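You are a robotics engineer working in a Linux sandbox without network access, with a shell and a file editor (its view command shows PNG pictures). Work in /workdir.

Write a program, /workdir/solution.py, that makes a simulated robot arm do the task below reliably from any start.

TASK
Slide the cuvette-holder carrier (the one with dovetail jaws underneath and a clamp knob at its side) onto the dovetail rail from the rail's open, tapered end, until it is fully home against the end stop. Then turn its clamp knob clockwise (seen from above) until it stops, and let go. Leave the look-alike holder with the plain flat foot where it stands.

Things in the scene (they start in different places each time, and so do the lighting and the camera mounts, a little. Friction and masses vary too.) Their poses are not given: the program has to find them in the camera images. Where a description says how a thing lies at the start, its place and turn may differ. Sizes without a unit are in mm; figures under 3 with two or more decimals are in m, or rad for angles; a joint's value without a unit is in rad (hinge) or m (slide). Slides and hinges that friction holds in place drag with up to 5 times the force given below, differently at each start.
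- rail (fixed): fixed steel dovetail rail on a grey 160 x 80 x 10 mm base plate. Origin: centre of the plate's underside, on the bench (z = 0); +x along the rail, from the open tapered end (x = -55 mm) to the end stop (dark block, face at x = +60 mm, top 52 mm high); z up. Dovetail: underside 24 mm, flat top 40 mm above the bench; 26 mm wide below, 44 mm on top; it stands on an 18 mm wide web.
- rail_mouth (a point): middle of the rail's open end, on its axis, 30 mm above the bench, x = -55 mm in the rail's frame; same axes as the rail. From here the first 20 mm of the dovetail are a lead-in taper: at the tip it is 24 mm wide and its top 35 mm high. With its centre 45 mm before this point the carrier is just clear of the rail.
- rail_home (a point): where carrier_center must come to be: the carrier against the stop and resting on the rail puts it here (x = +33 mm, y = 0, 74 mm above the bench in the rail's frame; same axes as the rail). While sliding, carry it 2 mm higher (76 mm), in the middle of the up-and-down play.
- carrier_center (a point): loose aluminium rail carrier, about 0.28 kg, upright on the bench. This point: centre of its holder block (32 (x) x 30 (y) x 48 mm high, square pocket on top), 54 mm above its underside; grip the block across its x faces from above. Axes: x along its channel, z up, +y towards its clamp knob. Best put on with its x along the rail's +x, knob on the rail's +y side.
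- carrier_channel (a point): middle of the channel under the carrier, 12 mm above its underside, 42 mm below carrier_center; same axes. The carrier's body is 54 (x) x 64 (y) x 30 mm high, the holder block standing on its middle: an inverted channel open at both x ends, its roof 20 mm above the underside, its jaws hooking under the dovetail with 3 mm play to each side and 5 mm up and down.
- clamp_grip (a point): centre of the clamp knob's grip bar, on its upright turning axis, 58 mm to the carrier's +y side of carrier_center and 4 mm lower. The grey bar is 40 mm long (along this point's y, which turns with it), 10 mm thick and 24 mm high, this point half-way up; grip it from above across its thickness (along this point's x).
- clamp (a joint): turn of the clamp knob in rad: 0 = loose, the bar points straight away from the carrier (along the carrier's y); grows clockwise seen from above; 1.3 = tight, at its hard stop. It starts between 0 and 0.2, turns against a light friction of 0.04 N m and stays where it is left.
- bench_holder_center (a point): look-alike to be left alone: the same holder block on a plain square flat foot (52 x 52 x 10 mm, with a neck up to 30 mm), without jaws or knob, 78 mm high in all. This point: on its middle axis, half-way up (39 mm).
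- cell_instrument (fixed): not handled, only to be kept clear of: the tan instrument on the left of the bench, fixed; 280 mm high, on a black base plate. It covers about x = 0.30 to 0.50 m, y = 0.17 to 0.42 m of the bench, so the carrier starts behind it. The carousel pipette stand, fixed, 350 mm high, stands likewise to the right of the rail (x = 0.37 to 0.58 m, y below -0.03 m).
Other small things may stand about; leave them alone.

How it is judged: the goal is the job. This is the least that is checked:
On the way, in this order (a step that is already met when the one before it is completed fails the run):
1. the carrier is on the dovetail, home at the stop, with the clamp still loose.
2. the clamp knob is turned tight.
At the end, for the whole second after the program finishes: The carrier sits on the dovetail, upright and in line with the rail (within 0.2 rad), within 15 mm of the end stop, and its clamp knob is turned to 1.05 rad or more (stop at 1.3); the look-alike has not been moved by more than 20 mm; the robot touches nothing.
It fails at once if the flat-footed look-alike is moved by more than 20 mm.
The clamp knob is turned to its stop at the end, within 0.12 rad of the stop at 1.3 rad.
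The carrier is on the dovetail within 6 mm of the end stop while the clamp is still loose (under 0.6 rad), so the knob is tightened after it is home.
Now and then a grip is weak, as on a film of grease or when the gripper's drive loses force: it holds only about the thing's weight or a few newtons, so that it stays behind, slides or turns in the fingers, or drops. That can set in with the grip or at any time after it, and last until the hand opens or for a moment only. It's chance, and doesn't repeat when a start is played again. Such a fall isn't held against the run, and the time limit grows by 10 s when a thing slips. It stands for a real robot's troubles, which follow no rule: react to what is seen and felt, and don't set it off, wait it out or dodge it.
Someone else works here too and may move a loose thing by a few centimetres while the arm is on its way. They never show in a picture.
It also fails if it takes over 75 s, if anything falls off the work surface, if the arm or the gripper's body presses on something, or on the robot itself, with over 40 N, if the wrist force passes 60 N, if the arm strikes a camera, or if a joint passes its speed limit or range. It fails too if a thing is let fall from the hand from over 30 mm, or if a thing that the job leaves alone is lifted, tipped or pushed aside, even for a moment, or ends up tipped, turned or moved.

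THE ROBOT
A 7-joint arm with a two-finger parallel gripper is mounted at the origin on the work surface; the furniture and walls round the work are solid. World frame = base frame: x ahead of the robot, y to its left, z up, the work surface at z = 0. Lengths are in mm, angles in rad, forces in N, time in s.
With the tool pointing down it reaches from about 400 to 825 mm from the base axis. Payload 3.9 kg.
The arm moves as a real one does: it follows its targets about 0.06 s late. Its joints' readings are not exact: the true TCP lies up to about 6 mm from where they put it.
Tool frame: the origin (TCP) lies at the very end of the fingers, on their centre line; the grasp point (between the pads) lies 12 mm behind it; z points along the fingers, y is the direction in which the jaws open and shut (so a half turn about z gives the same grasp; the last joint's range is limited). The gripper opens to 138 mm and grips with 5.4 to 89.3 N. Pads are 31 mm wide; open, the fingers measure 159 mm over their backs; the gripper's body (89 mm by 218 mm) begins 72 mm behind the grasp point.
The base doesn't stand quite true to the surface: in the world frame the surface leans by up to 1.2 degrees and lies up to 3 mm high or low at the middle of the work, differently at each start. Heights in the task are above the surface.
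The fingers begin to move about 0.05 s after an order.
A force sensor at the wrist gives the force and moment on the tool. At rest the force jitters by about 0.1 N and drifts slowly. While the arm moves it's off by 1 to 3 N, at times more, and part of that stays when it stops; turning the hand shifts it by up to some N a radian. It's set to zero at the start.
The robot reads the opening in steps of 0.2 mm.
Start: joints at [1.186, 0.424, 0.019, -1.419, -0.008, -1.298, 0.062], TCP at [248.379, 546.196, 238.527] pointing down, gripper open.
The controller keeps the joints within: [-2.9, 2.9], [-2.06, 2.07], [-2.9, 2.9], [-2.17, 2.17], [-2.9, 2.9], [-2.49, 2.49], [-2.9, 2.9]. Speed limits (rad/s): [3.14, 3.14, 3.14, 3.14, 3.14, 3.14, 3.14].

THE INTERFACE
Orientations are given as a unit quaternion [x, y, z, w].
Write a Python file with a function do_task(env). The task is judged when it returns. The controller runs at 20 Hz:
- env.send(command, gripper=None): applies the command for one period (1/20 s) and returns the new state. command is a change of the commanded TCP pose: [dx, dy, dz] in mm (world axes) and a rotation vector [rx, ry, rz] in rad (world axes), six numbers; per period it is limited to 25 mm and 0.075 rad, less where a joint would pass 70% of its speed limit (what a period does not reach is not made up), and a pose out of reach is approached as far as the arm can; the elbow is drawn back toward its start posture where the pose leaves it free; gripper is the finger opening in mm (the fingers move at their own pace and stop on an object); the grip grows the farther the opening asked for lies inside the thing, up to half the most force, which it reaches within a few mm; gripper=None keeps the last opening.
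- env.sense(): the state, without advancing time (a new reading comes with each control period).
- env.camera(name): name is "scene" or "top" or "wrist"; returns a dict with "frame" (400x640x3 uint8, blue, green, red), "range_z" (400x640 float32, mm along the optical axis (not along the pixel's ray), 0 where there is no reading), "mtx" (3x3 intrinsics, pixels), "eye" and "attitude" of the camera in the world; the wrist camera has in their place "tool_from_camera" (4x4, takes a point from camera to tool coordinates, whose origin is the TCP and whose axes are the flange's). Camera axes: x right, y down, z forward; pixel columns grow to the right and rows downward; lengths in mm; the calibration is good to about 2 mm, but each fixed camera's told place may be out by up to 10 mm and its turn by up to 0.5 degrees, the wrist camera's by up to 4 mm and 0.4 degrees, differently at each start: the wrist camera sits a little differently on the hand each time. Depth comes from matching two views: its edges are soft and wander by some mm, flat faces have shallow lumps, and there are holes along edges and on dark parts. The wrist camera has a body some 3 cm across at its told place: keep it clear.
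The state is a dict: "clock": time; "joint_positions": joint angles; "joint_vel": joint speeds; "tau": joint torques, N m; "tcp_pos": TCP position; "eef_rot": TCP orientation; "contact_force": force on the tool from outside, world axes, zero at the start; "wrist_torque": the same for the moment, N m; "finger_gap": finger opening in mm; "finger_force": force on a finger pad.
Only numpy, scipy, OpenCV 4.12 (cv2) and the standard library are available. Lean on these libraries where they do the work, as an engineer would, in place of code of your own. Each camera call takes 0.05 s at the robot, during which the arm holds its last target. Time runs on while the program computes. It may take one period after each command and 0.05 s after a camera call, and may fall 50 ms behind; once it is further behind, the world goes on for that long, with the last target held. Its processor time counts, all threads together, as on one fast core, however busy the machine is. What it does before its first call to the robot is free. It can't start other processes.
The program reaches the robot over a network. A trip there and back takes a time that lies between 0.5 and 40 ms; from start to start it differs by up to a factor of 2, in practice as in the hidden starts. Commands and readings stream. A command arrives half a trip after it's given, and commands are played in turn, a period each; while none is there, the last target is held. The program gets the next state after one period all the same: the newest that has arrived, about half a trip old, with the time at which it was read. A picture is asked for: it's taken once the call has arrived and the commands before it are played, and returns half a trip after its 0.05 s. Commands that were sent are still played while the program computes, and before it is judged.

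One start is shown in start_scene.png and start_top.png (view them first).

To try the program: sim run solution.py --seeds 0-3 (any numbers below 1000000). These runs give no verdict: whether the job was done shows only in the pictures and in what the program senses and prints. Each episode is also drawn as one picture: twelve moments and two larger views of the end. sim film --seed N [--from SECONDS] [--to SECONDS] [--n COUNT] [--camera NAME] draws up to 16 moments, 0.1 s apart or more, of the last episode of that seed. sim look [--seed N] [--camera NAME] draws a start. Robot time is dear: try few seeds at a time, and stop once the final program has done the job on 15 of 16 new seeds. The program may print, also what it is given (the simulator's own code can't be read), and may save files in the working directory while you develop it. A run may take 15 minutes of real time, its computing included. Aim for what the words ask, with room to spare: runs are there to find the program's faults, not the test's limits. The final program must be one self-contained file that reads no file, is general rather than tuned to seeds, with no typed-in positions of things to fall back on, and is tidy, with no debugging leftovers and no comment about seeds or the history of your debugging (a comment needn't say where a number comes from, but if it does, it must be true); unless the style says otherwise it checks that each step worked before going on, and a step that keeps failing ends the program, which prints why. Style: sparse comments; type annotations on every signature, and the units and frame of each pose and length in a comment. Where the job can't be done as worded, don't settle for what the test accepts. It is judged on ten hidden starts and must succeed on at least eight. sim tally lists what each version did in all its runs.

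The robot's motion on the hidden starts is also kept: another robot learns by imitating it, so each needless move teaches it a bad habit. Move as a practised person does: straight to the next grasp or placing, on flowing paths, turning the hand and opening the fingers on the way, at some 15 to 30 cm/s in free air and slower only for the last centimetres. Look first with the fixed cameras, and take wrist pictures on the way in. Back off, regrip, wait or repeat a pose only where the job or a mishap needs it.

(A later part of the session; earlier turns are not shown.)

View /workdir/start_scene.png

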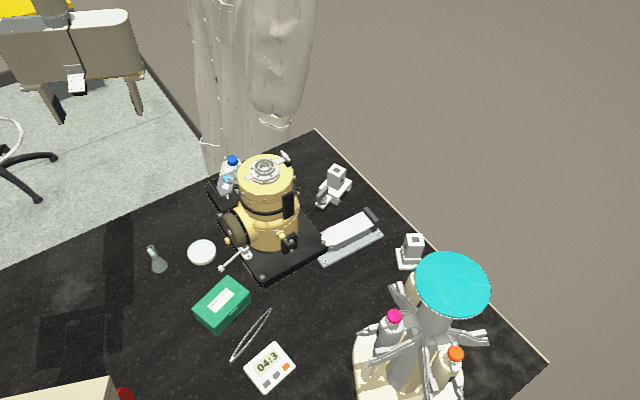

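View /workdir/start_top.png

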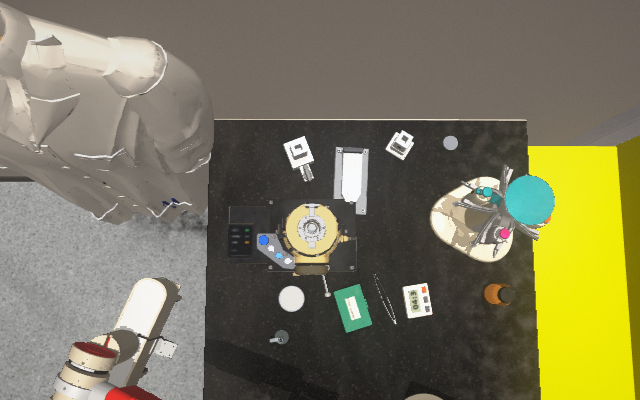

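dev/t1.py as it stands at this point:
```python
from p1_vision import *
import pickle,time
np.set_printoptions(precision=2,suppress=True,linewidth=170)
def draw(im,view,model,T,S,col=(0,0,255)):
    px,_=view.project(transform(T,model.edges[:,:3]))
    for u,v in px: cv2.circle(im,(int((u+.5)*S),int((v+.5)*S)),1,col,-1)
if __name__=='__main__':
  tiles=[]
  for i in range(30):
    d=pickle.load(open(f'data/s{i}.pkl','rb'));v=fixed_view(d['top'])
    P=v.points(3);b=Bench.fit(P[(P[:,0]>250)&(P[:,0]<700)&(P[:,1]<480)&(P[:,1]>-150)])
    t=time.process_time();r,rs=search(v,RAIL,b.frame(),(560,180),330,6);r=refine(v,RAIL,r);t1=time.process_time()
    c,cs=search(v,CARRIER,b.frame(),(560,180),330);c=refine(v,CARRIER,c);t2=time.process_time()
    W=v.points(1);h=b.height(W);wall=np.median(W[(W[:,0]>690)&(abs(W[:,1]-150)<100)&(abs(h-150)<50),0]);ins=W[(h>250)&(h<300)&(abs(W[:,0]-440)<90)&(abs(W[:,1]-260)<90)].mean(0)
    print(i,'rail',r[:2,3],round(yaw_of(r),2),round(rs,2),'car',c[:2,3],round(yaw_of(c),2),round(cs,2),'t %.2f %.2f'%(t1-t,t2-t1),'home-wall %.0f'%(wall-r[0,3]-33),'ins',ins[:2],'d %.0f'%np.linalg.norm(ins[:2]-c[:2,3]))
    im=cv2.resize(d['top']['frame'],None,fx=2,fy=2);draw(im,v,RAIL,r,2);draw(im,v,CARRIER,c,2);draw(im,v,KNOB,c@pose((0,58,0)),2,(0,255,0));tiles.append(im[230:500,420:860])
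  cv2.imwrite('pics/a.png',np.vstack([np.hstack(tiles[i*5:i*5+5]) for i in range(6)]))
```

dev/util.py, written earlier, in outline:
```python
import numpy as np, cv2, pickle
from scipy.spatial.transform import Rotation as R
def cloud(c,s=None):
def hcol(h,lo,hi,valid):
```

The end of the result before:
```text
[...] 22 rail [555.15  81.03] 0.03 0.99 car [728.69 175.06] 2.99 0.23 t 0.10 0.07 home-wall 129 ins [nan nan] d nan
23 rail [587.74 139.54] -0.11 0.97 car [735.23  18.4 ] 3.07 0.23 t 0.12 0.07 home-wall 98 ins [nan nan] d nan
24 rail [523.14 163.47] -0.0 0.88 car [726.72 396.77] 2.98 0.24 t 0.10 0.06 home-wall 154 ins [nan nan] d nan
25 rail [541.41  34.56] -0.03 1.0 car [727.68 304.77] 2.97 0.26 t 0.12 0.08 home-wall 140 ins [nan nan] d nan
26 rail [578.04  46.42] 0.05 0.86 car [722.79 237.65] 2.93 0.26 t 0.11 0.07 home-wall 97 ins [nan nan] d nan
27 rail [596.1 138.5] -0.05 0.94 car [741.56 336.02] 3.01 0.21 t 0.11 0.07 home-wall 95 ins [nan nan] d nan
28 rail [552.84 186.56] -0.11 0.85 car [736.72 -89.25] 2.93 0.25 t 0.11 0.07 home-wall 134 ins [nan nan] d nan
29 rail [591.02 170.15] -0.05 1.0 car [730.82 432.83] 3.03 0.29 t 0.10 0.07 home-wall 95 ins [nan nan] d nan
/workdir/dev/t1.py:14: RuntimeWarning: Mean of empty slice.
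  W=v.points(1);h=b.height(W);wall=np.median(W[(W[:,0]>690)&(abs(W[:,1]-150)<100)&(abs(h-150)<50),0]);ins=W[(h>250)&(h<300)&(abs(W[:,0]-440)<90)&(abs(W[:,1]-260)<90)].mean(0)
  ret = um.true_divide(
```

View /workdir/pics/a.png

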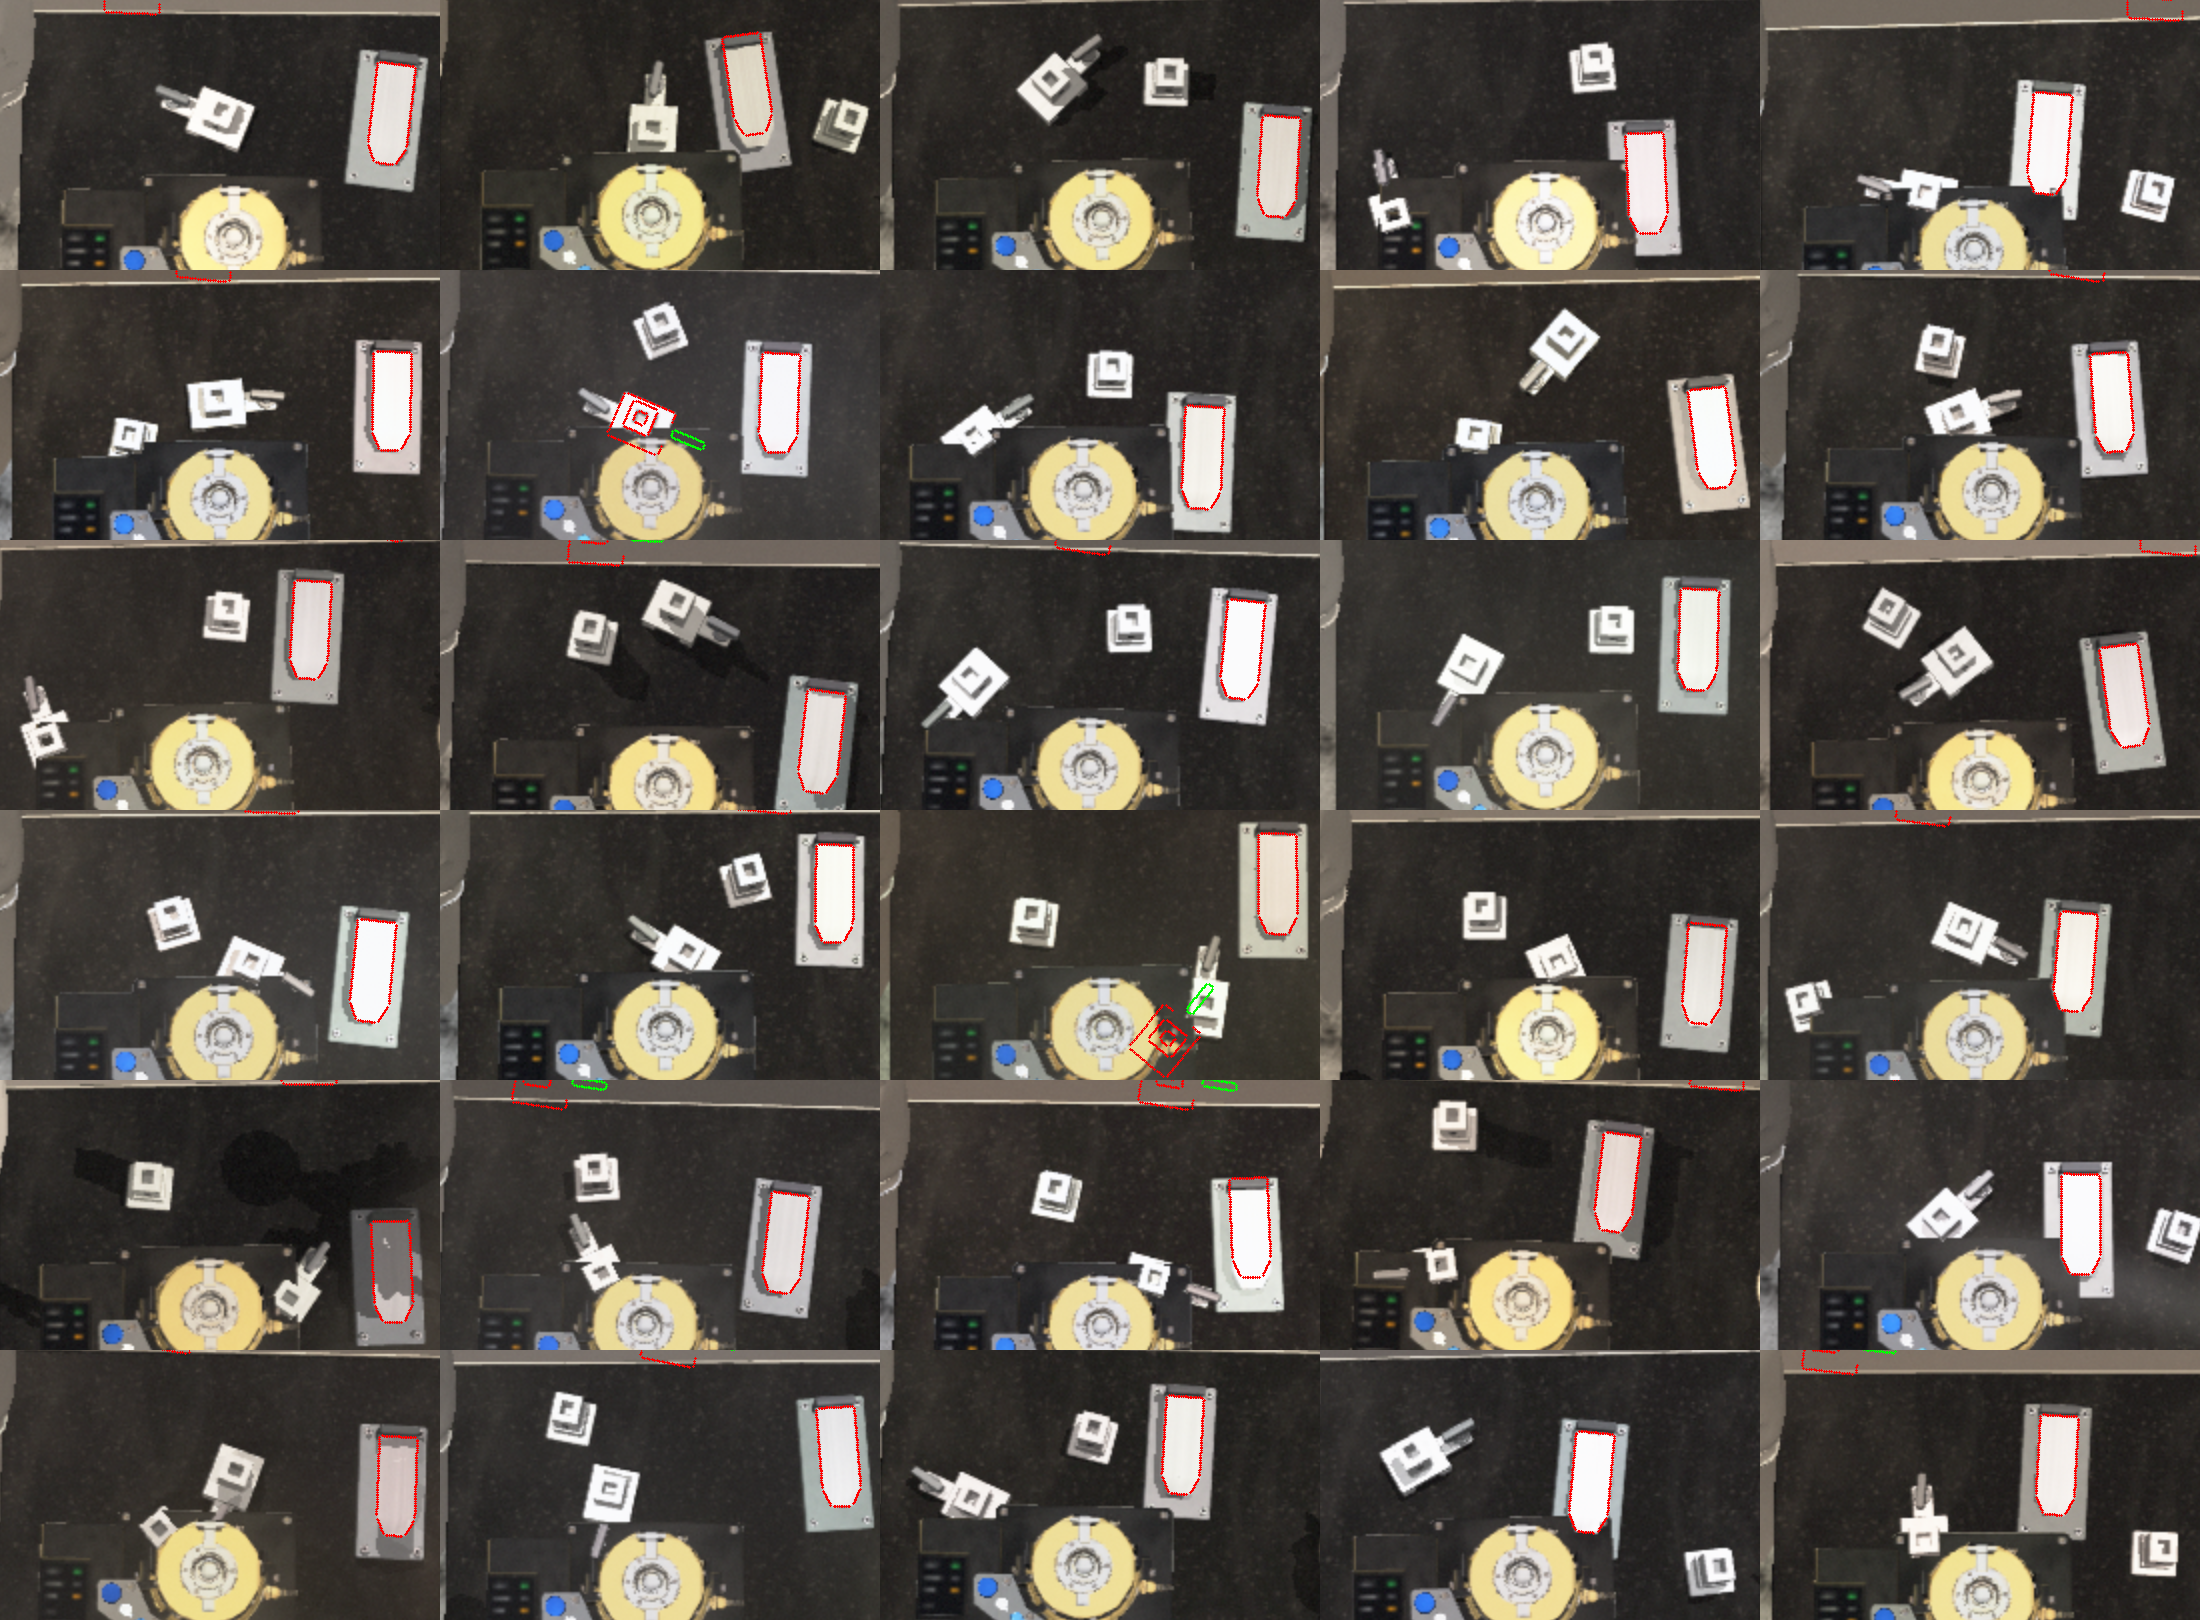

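```bash
cd /workdir; cat > dev/t2.py <<'E'
from t1 import *
np.set_printoptions(linewidth=250)
for i,(u0,v0) in ((0,(312,174)),(23,(275,207))):
    d=pickle.load(open(f'data/s{i}.pkl','rb'));v=fixed_view(d['top'])
    P=v.points(3);b=Bench.fit(P[(P[:,0]>250)&(P[:,0]<700)&(P[:,1]<480)&(P[:,1]>-150)])
    from util import cloud
    h=b.height(cloud(d['top']));h[v.depth==0]=-9
    for r in range(v0-14,v0+16): print(' '.join('%3d'%x if g>80 else '%2d.'%min(x,99) for x,g in zip(h[r,u0-36:u0+24],v.gray[r,u0-36:u0+24])))
    print()
E
python dev/t2.py
```

```text
-5.  2. -4.  0. -8. -5. -3.  0.  4.  9. 15. -9.  40  47  40  37  -9  30  21  18  10  -9   5  8.  1.  9.  6.  2.  9.  1.  9.  7. 12. 11.  17  20  31  31  32  31  31  24 16. 20.  5.  3.  4.  3.  0.  0. -2.  3.  0.  5.  1.  4.  5.  2.  1.  5.
-1. -2.  0. -5.  0.  0.  0.  0. -3.  4. 15. -9. 32.  39  45  47  41  34  35  25  28  22  17  14 17. 16. 21. 24. 19. 15. 15. 14. 13.  17  17  31  37  41  37  39  45  -9  32  27  18 15.  7. 10.  6.  6.  0.  4.  0.  2.  1.  3. -8.  2.  6.  0.
-4. -2.  2. -4. -2. -1. -4. -5. -2.  9.  8. 21. -9. 45. 41.  50  51  47  37  40  36  33  33  32  33  32  37  30 33. 22. 19. 19. 15.  20  21  29  33  43  47  49  -9  -9  -9  -9  -9  24  21 11.  9. 11.  4.  5.  9.  4.  0.  4.  3.  2. -1.  2.
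-4. -2. -7. -5. -4.  0. -1. -1. -5.  1. 10. 18. 22. -9. -9. 51. 45. 48.  44  43  42  42  42  42  44  47  46  46  42  34 27. -9. 18.  -9  27  29  34  42  50  -9  57  63  57  55  -9  -9  27  21  21  15 12.  9.  5.  3.  5.  1.  1.  9.  3.  4.
-2. -2. -6. -9. -3. -6. -2. -4.  2. -1.  2. 13. 19. 27. 31. -9.  47 51. 49. 49.  45  44  50  52  50  46  49  52  48  39  37  36  26  27  28  31  36  48  49  67  64  69  63  69  55  59  45  38  33  26  19  14 14.  7.  6.  7.  2. -1.  2.  0.
-1. -2.  0. -3. -3. -6. -7. -5.  0.  0. -1.  9.  8. 17. 32.  30  41  42  49  44 46. 46. 55.  50  50  48  51  50  49  40  38  34  31  30  32  32  42  44  52  66  68  70  74  75  68  67  59  52  50  47  35  29  24  17  13 10.  4. 12.  2.  7.
 0. -3. -4. -3. -6.  0. -5. -4.  0.  0. -2.  1.  4. 12.  26  27  39  41  39  42  45  48 41. 41. 48.  42  46  44 43.  38  38  31  33  35  26  31  37  51  -9  62  68  70  74  69  73  68  70  64  62  56  43  40  29  27  19  16   6 11.  6. 10.
-6. -1. -4. -1. -7. -2.  2. -3.  0. -3.  0.  0.  4.  9.  16  20  33  27  30  35  35  33  37  34  38  38 35. 35.  34  34  32  26  31  30  37  38  42  46  56  62  71  65  71  71  70  73  72  65  73  62  58  52  43  33  28  19  23  11  12  12
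-2. -2.  0. -3. -8. -6. -4.  3. -1. -4.  2.  0. -1. 10.  10  15  22  25  24  35  30  28  29  27  30  26  29  29  28  29  30  30  29  25  36  44  40  47  65  67  69  69  68  64  68  65  73  70  72  71  61  56  47  34  30  30  25  20  15  11
-1. -2. -2. -3. -10. -2. -1. -5. -4. -3.  0. -3.  4.  2.  3. 15. 16.  22  17  16  23  26  28  22  23  20  23  25  21  26  26  26  29  30  36  38  43  57  63  68  73  65  -9  62  60  64  61  65  76  66  59  55  46  36  36  32  27  32  22  15
-4. -2. -5. -2. -2. -2. -1. -3. -6.  0. -1. -6. -4.  5.  4. 12.  9. 11. 10.  14  11  12  11  20  18  16  17  20  19  22  22  23  31  31  36  41  42  58  65  71  69  64  56  51  57  56  58  -9  74  66  58  53  40  34  40  31  32  31  26  22
-3. -3. -8. -5. -4. -2. -7. -2. -4. -4. -9.  0. -5.  0. -1.  4.  3.  9.  9.  6.  6. 14.   7  14   9   9  14  11  11  16  26  22  30  37  30  42  51  57  69  68  66  64  60  48  55  53  61  65  68  61  57  51  41  33  34  31  30  34  23  22
-4. -2. -5. -2. -2. -2. -2. -2. -3. -4.  0. -9. -2.  8. -2. -1.  0.  1.  1.  7.  7.  0.  0.  3.   8   4   7  10  12  11  23  23  26  30  37  40  -9  58  69  71  67  -9  54  52  50  55  -9  69  63  61  53  43  40  34  31  35  30  26  28  20
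-3. -3. -4. -5. -2. -4. -4. -1. -6.  0. -4. -4. -2. -1.  0. -5.  0. -5.  0. -1.  0.  0.  0. -1.  0.  7.  2.   2   8  13  15  25  25  31  31  43  -9  60  72  73  72  66  62  50  51  58  -9  65  60  57  -9  39  33  32  33  27  27  21  26  21
-7. -4. -2. -3.  0. -1. -1.  0. -9.  0.  2. -3. -1. -1. -2.  0. -1. -1. -2. -5. -1. -2. -2. -1.  1.  4.  3.  3.  13  13  20  28  31  31  34  45  54  59  73  70  74  67  67  62  58  60  67  69  60  -9  49  39  36  27  28  32  29  22  23  20
-7. -5. -11. -5.  0. -2. -3. -3. -3. -3. -1. -9. -1. -3. -4. -1. -1. -1. -1. -4.  1. -1. -3. -2.  1. -1.  4.  2.   7  13  21  25  32  37  40  47  58  65  69  74  72  70  66  66  65  65  70  65  57  -9  36  33  30  36  28  35  29  18  13 13.
 0. -4. -3. -7. -6. -1.  2. -3.  0. -1. -2. -4. -2. -6. -6. -1.  1.  0.  0. -1. -6.  0. -3. -3.  1.  3. -1.   2   9  15  23  25  30  36  36  37  52  63  67  70  75  72  73  66  69  70  70  64  49  42  36  35  33  27  25  30  21  18  14 13.
-13. -2. -6. -7. -2. -5.  2. -5.  2. -2.  0.  2.  0. -1.  2.  0. -4. -3.  1.  0. -2. -3. -3. -1. -9. -7. -1.   5  14  21  25  26  31  36  35  42  50  57  60  61  68  66  73  73  -9  68  66  57  -9  44  33  29  29  32  26  21  19  20  9.  9.
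-1.  0. -1. -3. -1. -1. -4.  0.  2.  4. -4.  0.  2. -3. -1.  1. -2. -3. -2. -4.  1. -3. -3. -1. -1.  0.  4.   8  13  20  23  30  31  27  36  43  41  50  60  59  64 59. 69.  70  67  68  60  -9  -9  36  33  34  32  27  23  19  26  18  9.  4.
-3. -6. -2. -3. -4.  0. -2. -2. -2. -2. -9.  1.  3.  5.  1.  0.  0. -1. -3.  0.  1. -3. -2. -1. -4.  2.  3.   8  19  19  22  31  26  29  31  33  37  44  46  46  50  54  54  59  59  57  53  45  44  30  34  31  29  23  26  25  12  10  3.  4.
 0. -7.  0. -3. -1. -2. -1.  0. -2.  0.  0. -1.  0. -1. -3.  0. -5.  1.  0.  0.  1.  2.  1.  0. -6.  1.  3.  10  15  17  17  26  32  28  30  31  36  40  38  45  47  42  47  52  48  46  51  41  35  35  27  30  36  31  25  19   9  5.  5.  2.
-2. -2. -4. -1. -6.  0. -1. -2.  0. -6. -1. -2.  0. -2.  0.  0. -4.  2.  0. -1. -2.  0. -1. -2.  1.  2.  3.   8  12  12  17  20  22  29  30  29  38  34  38  36  40  43  38  41  38  41  37  39  36  32  35  28  30  25  22  14  11  2.  6.  4.
-6. -4.  0. -3. -3. -3.  1. -4. -2. -1.  3.  1.  2.  1.  0. -1. -1.  0.  4.  0.  0.  0. -1.  2. -3.  1.  3.  0.  6.  9.  14  14  22  25  27  25  25  27  35  37  36  34  36  31  32  31  32  34  32  34  36  30  29  23  19  10  7.  4.  0. -2.
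-6. -1. -5.  0. -4. -1. -6.  0.  1.  5. -2.  0.  2.  0.  8.  0.  0.  5.  1.  0.  4. -3. -4.  0. -2.  4.  1.  7.  3.  5. 10.  8. 16. 22. 21. 23.  25  25  29  35  24  29  34  31  29  27  26  37  30  27  27  30  26  22  19  -9  6.  3.  4.  1.
-1. -2. -1. -4.  1. -5. -5.  0.  0.  2.  4. -7. -5.  0.  2.  1.  1.  0.  2.  2. -1. -1. -4.  2. -3. -6.  4.  0.  5.  0.  4.  7.  7.  9. 15. 21. 20. 21.  23  27  24  26  27  34  29  22  27  26  29  30  37  28  21  19  16   5  3.  0. -2. -3.
 3. -1. -1. -1. -1.  2. -1.  0.  4.  1. -6.  0. -3.  1.  4.  0.  0. -3. 10.  1. -1.  2.  0.  1.  3.  0. -8. -1. -2.  1.  0.  3.  7.  7. 12. 19. 17. 15. 18. 25. 18.  19  23  22  21  25  27  21  28  31  31  31  23  16  11  2. -3. -1. -4.  0.
-8.  0. -6.  0.  0. -1. -3. -1.  0.  0. -9. -5.  1.  0.  0. -1.  2.  2.  0.  3. -1. -1.  0.  1.  0. -5.  2. -1.  1.  0.  0.  0. -4.  5.  5.  9.  8. 10.  9.  9. 18. 16.  8.  17  16  20  22  24  23  32  30  22  22  13   6  9.  3.  2. -1.  0.
-2. -8. -6. -2.  3.  0. -2. -9. -4. -3.  3. -2.  0. -1.  2. -2.  0.  0. -2.  0. -4.  0. -5.  1.  3.  2. -5. -4.  1. -2.  0. -1.  3. -1.  2.  4.  8.  6.  8. 11. 12.  7. 13. 13. 12. 22.  20  21  19  23  17  22  14  15  7.  5.  7.  2. -9.  0.
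-5. -1.  2. -1. -3.  0.  6. -7.  1.  1.  2.  1. -1.  6.  3. -5.  1. -1.  0.  1.  1.  0. -1.  0.  0.  0. -1.  5.  0.  1. -6.  0. -2. -4.  0.  2.  6.  2.  5.  0.  1.  3.  9.  9.  8. 13.   6  14  23  19  13  15  15  11  6.  5.  4.  0. -3. -2.
-3.  1. -4.  0.  1. -3.  2. -1.  2.  3.  3.  0. -9. -5.  0. -9.  0.  2.  3.  0. -1. -2.  0. -2. -1. -1. -1.  2.  3. -1.  0. -2.  0. -1.  0.  0.  4.  0.  1. -3. -3.  9.  2.  5.  6.  1.  5.  6.  12  15  10  11  10   0  6.  2.  3. -5.  2. -9.

 0.  4.  5.  4.  9.  2.  0.  4.  3.  2.  0.  6.  3. -2.  2.  4. -2.  2.  1. -1.  0. -4. -4. -4. -7. -6. -5. -1. -3. 10.  8.  8.  9.  7.  6.  2.  9.  8.  3. 10. -1.  8.  4.  1.  0.  3.  0.  0.  0.  3. -2.  0.  1.  2.  0.  0. -9. -3. -9. -9.
 2.  1.  4.  9.  4.  0.  3.  0. -2. -2. -2. -2.  1. -2.  2.  1.  2. -1.  0.  0.  0. -4. -5. -3.  0.  1.  2.  0. 11.  11 14. 16. 19. 15. 13. 12. 13. 11. 14. 11. 15. 13.  7.   7  11   8   3 11.  6.  5.  6.  4.  3.  4. -1.  3.  6. -9. -9. -9.
-2. 11. 10. -1.  3.  0.  5.  2.  0.  0.  2.  2.  2. -4.  3.  2.  0. -1.  1. -3.  0.  0. -1.  0.  0.  4. 11.  6. 14. 19. 24. 22. 20. 25. 24. 23. 21. 17. 20. 15. 19. 21. 18. 17. 17. 10. 13. 11. 10. -9. -9. -9. -9. -9. -9. -9. -9. -9. -9. -9.
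 2.  4.  2.  8.  1.  4.  0.  3.  4.  0.  6.  0.  0. -3. -3. -4. -4.  0.  0.  7. 10.  5.  5.  3.  3. 12. 14. 17. 23. 26.  26  28  31 31. 30. 30. 30. 25. 25. 30. 28. 22. 21. 22. 22. 21. 16. 19. 17.  9. 14. 14. 19. 19. 15. 18. 15. -9. 16. 15.
 9.  7.  0.  3.  2.  3.  0.  3.  2. -2.  2.  6.  3.  7.  1.  2.  5.  6.  5.  6. 13. 14. 14. 15. 17. 17. 23. 19. 29.  36  34  33  34 38. 40. 35. 36. 38. 25. 27. 29. 27. 27. 28. 22. 24. 25. 26. 25. 22. 17. 27. 24. 27. 24. 21. 24. 29. 21. 22.
 2.  7.  3.  2. -1.  7.  4.  7.  6. 10.  2.  6.  7.  5. 10. 13.  8. 13. 21. 17. 19. 27. 27. 30. 31. 36.  37 44. 41.  46  44  41  43 49. 42. 46. 44. 38. 31. 31. 32. 26. 33. 26. 24. 30. 28. 29. 22. 28. 26. 33. 27. 29. 26. 21. 27. 27. 27. 25.
21. 11. 14. 14. 15.  9. 18. 10. 13.  9. 12. 22. 18. 18. 13. 22. 21. 27. 27. 31.  29  34  42  40  47  48  51 56. 51. 56.  56  58 48.  56  51  51  52  42 45. 34. 32. 34. 31. 33. 29. 30. 34. 29. 29. 26. 30. 33. 24. 27. 27. 32. 27. 26. 34. 38.
 24 28. 24. 27. 21. 19. 23. 21. 22. 16. 26. 25. 23. 24. 28. 27. -9.  -9  36  38  42  46  42  52  54  65  57  65  64  66  64  66  62  58  66  57  53  51 47. 39. 34. 39. 31. 31. 28. 28. 31. 31. 31. 31. 27. 28. 28. 35. 27. 32. 34. 37. 38. 40.
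35. 31. 31. 24. 33. 31. 31. 28. 31. 28. 32. 31. 33. 31. 32. 34. 39. 39. 37. 37. 37. 39. 53.  57  61  65  66  67  68  73  69  70  70  71  67  65  60  -9 44. 37. 33. 34. 35. 23. 30. 27. 31. 29. 32. 27. 30. 30. 30. 33. 36. 36. 37. 44. 49. 62.
37. 42. 39. 31. 41. 34. 35. 35. 37. 39. 37. 36. 41. 34. 42. 36. 37. 38. 42. 43. 43. 43. 49.  55  64  72  73  69  69  66  64  64  65  71  69  64  63  -9 51. 41. 28. 27. 29. 33. 28. 29. 31. 27. 26. 27. 30. 30. 32. 32. 32. 35. 43. 51. 58. -9.
40. 40. 43. 42. 41. 35. 37. 38. 43. 37. 37. 38. 41. 39. 42. 39. 41. 41. 48. 39. 48. 53. 56.  59  65  69  72  71  59  63  56  58  68  62  68  66  62  -9  47 37. 34. 36. 26. 34. 33. 28. 32. 32. 27. 27. 34. 30. 37. 43. 44. 46. 59. 76.  -9  -9
41. 44. 43. 43. 49. 45. 42. 40. 40. 36. 36. 39. 44. 39. 44. 43. 41. 35. 36. 44. 43. 43. 49. 56.  74  71  68  64  57  54  58  58  57  60  57  67  64  -9  48 37. 35. 34. 32. 26. 34. 30. 30. 30. 33. 34. 36. 29. 34. 40. 48. 67.  78  -9  -9  -9
41. 39. 43. 36. 41. 41. 45. 42. 43. 43. 42. 48. 40. 41. 45. 42. 39. 40. 40. 44. 45. 47. 56. 65.  68  67  65  60  53  49  53  54  58  66  59  67  54  -9  50 37. 28. 34. 29. 30. 33. 31. 29. 30. 32. 35. 32. 36. 48. 55. 64.  -9  -9  -9  -9 175
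46. 43. 42. 43. 43. 42. 40. 41. 47. 44. 39. 44. -9. 45. 47. 37. 44. 45. 44. 42. 47. 43. 54. 64.  70  72  72  54  62 51. 49.  56  57  59  64  69  59  -9  -9 43. 42. 27. 32. 30. 34. 27. 29. 31. 36. 33. 33. 43. 57. 72.  -9  -9  -9  -9 180 196
44. 45. 47. 45. 46. 47. 50. 47. 47. 43. 49. 50. 48. 51. 42. 43. 44. 42. 44. 42. 42. 49. 55. 68.  66  71  67  62  59 52.  53  56  56  66  61  62  63  -9  -9 37. 33. 32. 32. 33. 33. 28. 32. 31. 37. 37. 41. 50.  68  89  -9  -9 168 183 196 205
44. 49. 49. 44. 47. 52. 55. 51. 52. 51. 58. 50. 49. 50. 50. 48. 46. 45. 47. 41. 43. 46. 57. 52.  69  76  76  62  62 58.  59  58  63  66  66  66  63  57  -9 45. 33. 36. 32. 30. 31. 27. 35. 38. 32. 44. 49.  63  83  -9  -9 164 186 196 202 213
56. 47. 50. 56. 55. 54. 56. 51. 52. 58. 55.  60  59  59  55 51. 44. 45. 41. 44. 42. 46. 53. 57.  65  73  66  67  61  62  59  66  66  -9  -9  64  64  54  48 45. 40. 35. 35. 33. 34. 32. 33. 40. 38. 51.  61  81  -9  -9  -9 186 198 202 210 213
 49  54  53  59  59  54  55  55  54  59  58  57  58  58  57  52 49. 44. 45. 36. 46. 49. 52. 55.  63  69  74  74  71  69  64  -9  -9  71  70  67  60  48  51  37 39. 31. 37. 34. 35. 35. 33. 44. 47.  60  -9  -9  -9  -9 183 195 206 209 211 208
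 49  60  55  58  60  50  57  58  53  54  60  62  57  60  54 50. 47. 51. 45. 44. 46. 47. 52. 51. 63.  73  72  75  74  71  70  70  76  76  75  66  57  51  48  44 38. 37. 40. 41. 44. 46. 46. 55.  58  -9  -9  -9  -9 182 191 202 206 209 207 213
 55  58  58  56  54  53  55  58  57  54  54  53  50  49  52 48. 47. 46. 45. 45. 48. 47. 48. 54. 53.  67  70  71  73  70  69  73  77  69  69  66  66  55  45  46 51. 50. 56. 55. 56. 63. -9. -9.  81  99  -9  -9 173 189 203 206 211 209 212 210
 54  52  55  60  48  46  55  56  51  51  53  52  50  51 47. 51. 43. 47. 42. 48. 45. 46. 43. 47. 54.  61  67  70  63  70  69  63  70  62  68  62  47  53  48  55 58. -9. -9. -9. -9. -9. -9.  93 104  -9  -9 171 186 204 209 216 207 208 211 211
49. 52. 49. 54. 44. 48. 53. 44. 49. 48.  43  48  45  48 46. 42. 47. 36. 42. 41. 44. 42. 48. 47. 52.  56  60  58  61  59  57  56  54  55  54  58  50  48  52  66 83. -9. -9. -9. -9. -9.  -9 120 135  -9 166 184 197 205 207 213 212 210 210 205
46. 44. 47. 48. 44. 42. 44. 43. 46. 49. 44. 46. 39. 44. 43. 45. 46. 40. 42. 37. 42. 44. 43. 40. 45. 52.  55  57  53  48  48  45 49. 49.  49  46  46 47. 57. 73. -9. -9. -9. -9. -9. -9. 144 145  -9 172 180 195 202 210 206 215 211 212 210 209
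46. 41. 48. 46. 42. 43. 40. 53. 40. 44. 40. 41. 45. 46. 42. 41. 38. 39. 42. 43. 43. 41. 46. 45. 45. 42. 46.  47  48 47.  49 43. 39. 42. 42. 37. 42. 45. 63. 74. -9. -9. -9. -9. -9. -9. 165  -9  -9 184 190 205 210 209 203 212 208 209 210 207
46. 39. 39. 43. 49. 39. 49. 45. 48. 38. 42. 41. 43. 45. 42. 39. 44. 44. 46. 41. 47. 42. 42. 44. 41. 41. 46. 45. 40. 44. 41. 37. 36. 46. 39. 40. 43. 49. 59. 85. -9. -9. -9. -9. -9. -9.  -9  -9  -9 195 203 208 210 212 210 207 209 204 211 212
46. 40. 51. 41. 45. 50. 45. 47. 46. 45. 42. 46. 41. 44. 39. 44. 42. 39. 41. 40. 42. 44. 40. 37. 46. 41. 40. 43. 39. 39. 39. 27. 33. 33. 42. 41. 47. 51. 63. 77. -9. -9. -9. -9. -9. 99.  -9  -9 198 202 204 206 214 210 211 210 216 207 213 217
46. 45. 43. 41. 44. 45. 45. 54. 45. 47. 52. 42. 43. 41. 42. 44. 38. 39. 41. 44. 44. 41. 38. 44. 37. 42. 39. 44. 43. 28. 36. 36. 32. 40. -9. 44. 47. 55. 67. 88. -9. -9. -9. 99. -9. -9.  -9 198 205 202 211 213 209 208 212 212 207 213 214 217
39. 47. 47. 37. 42. 43. 45. 45. 45. 47. 44. 47. 43. 44. -9. 46. 42. 41. 42. 41. 38. 41. 40. 43. 41. 37. 42. 37. 37. 35. 33. 36. 33. 43. 42. 43. 57. 64. 77. 88. 99. 99. -9. 99. 99. 189 199 199 206 214 210 208 211 208 209 212 215 212 213 212
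40. 40. 38. 43. 43. 42. 43. 46. 45. -9. -9. -9. 46. 40. 44. 42. 42. 43. 42. 42. 43. 43. 40. 42. 36. 39. 39. 44. 35. 34. 35. 30. 32. 33. -9. 49. 59. 68.  84 92. 99. 99. 99. 99. 99. 190 199 201 206 208 209 211 213 212 210 211 215 214 214 221
41. 48. 44. 43. 42. 45. 44. 46. 42. -9. -9. -9. 44. 42. 44. 46. 40. 41. 41. 42. 39. 41. 36. 36. 40. 36. 40. 42. 35. 35. 27. 33. 33. -9. 38. 45. 57. 70.  80 91. 99. 99. 99. 99. 99. 198 198 204 209 210 209 212 211 209 213 214 215 214 217 219
```

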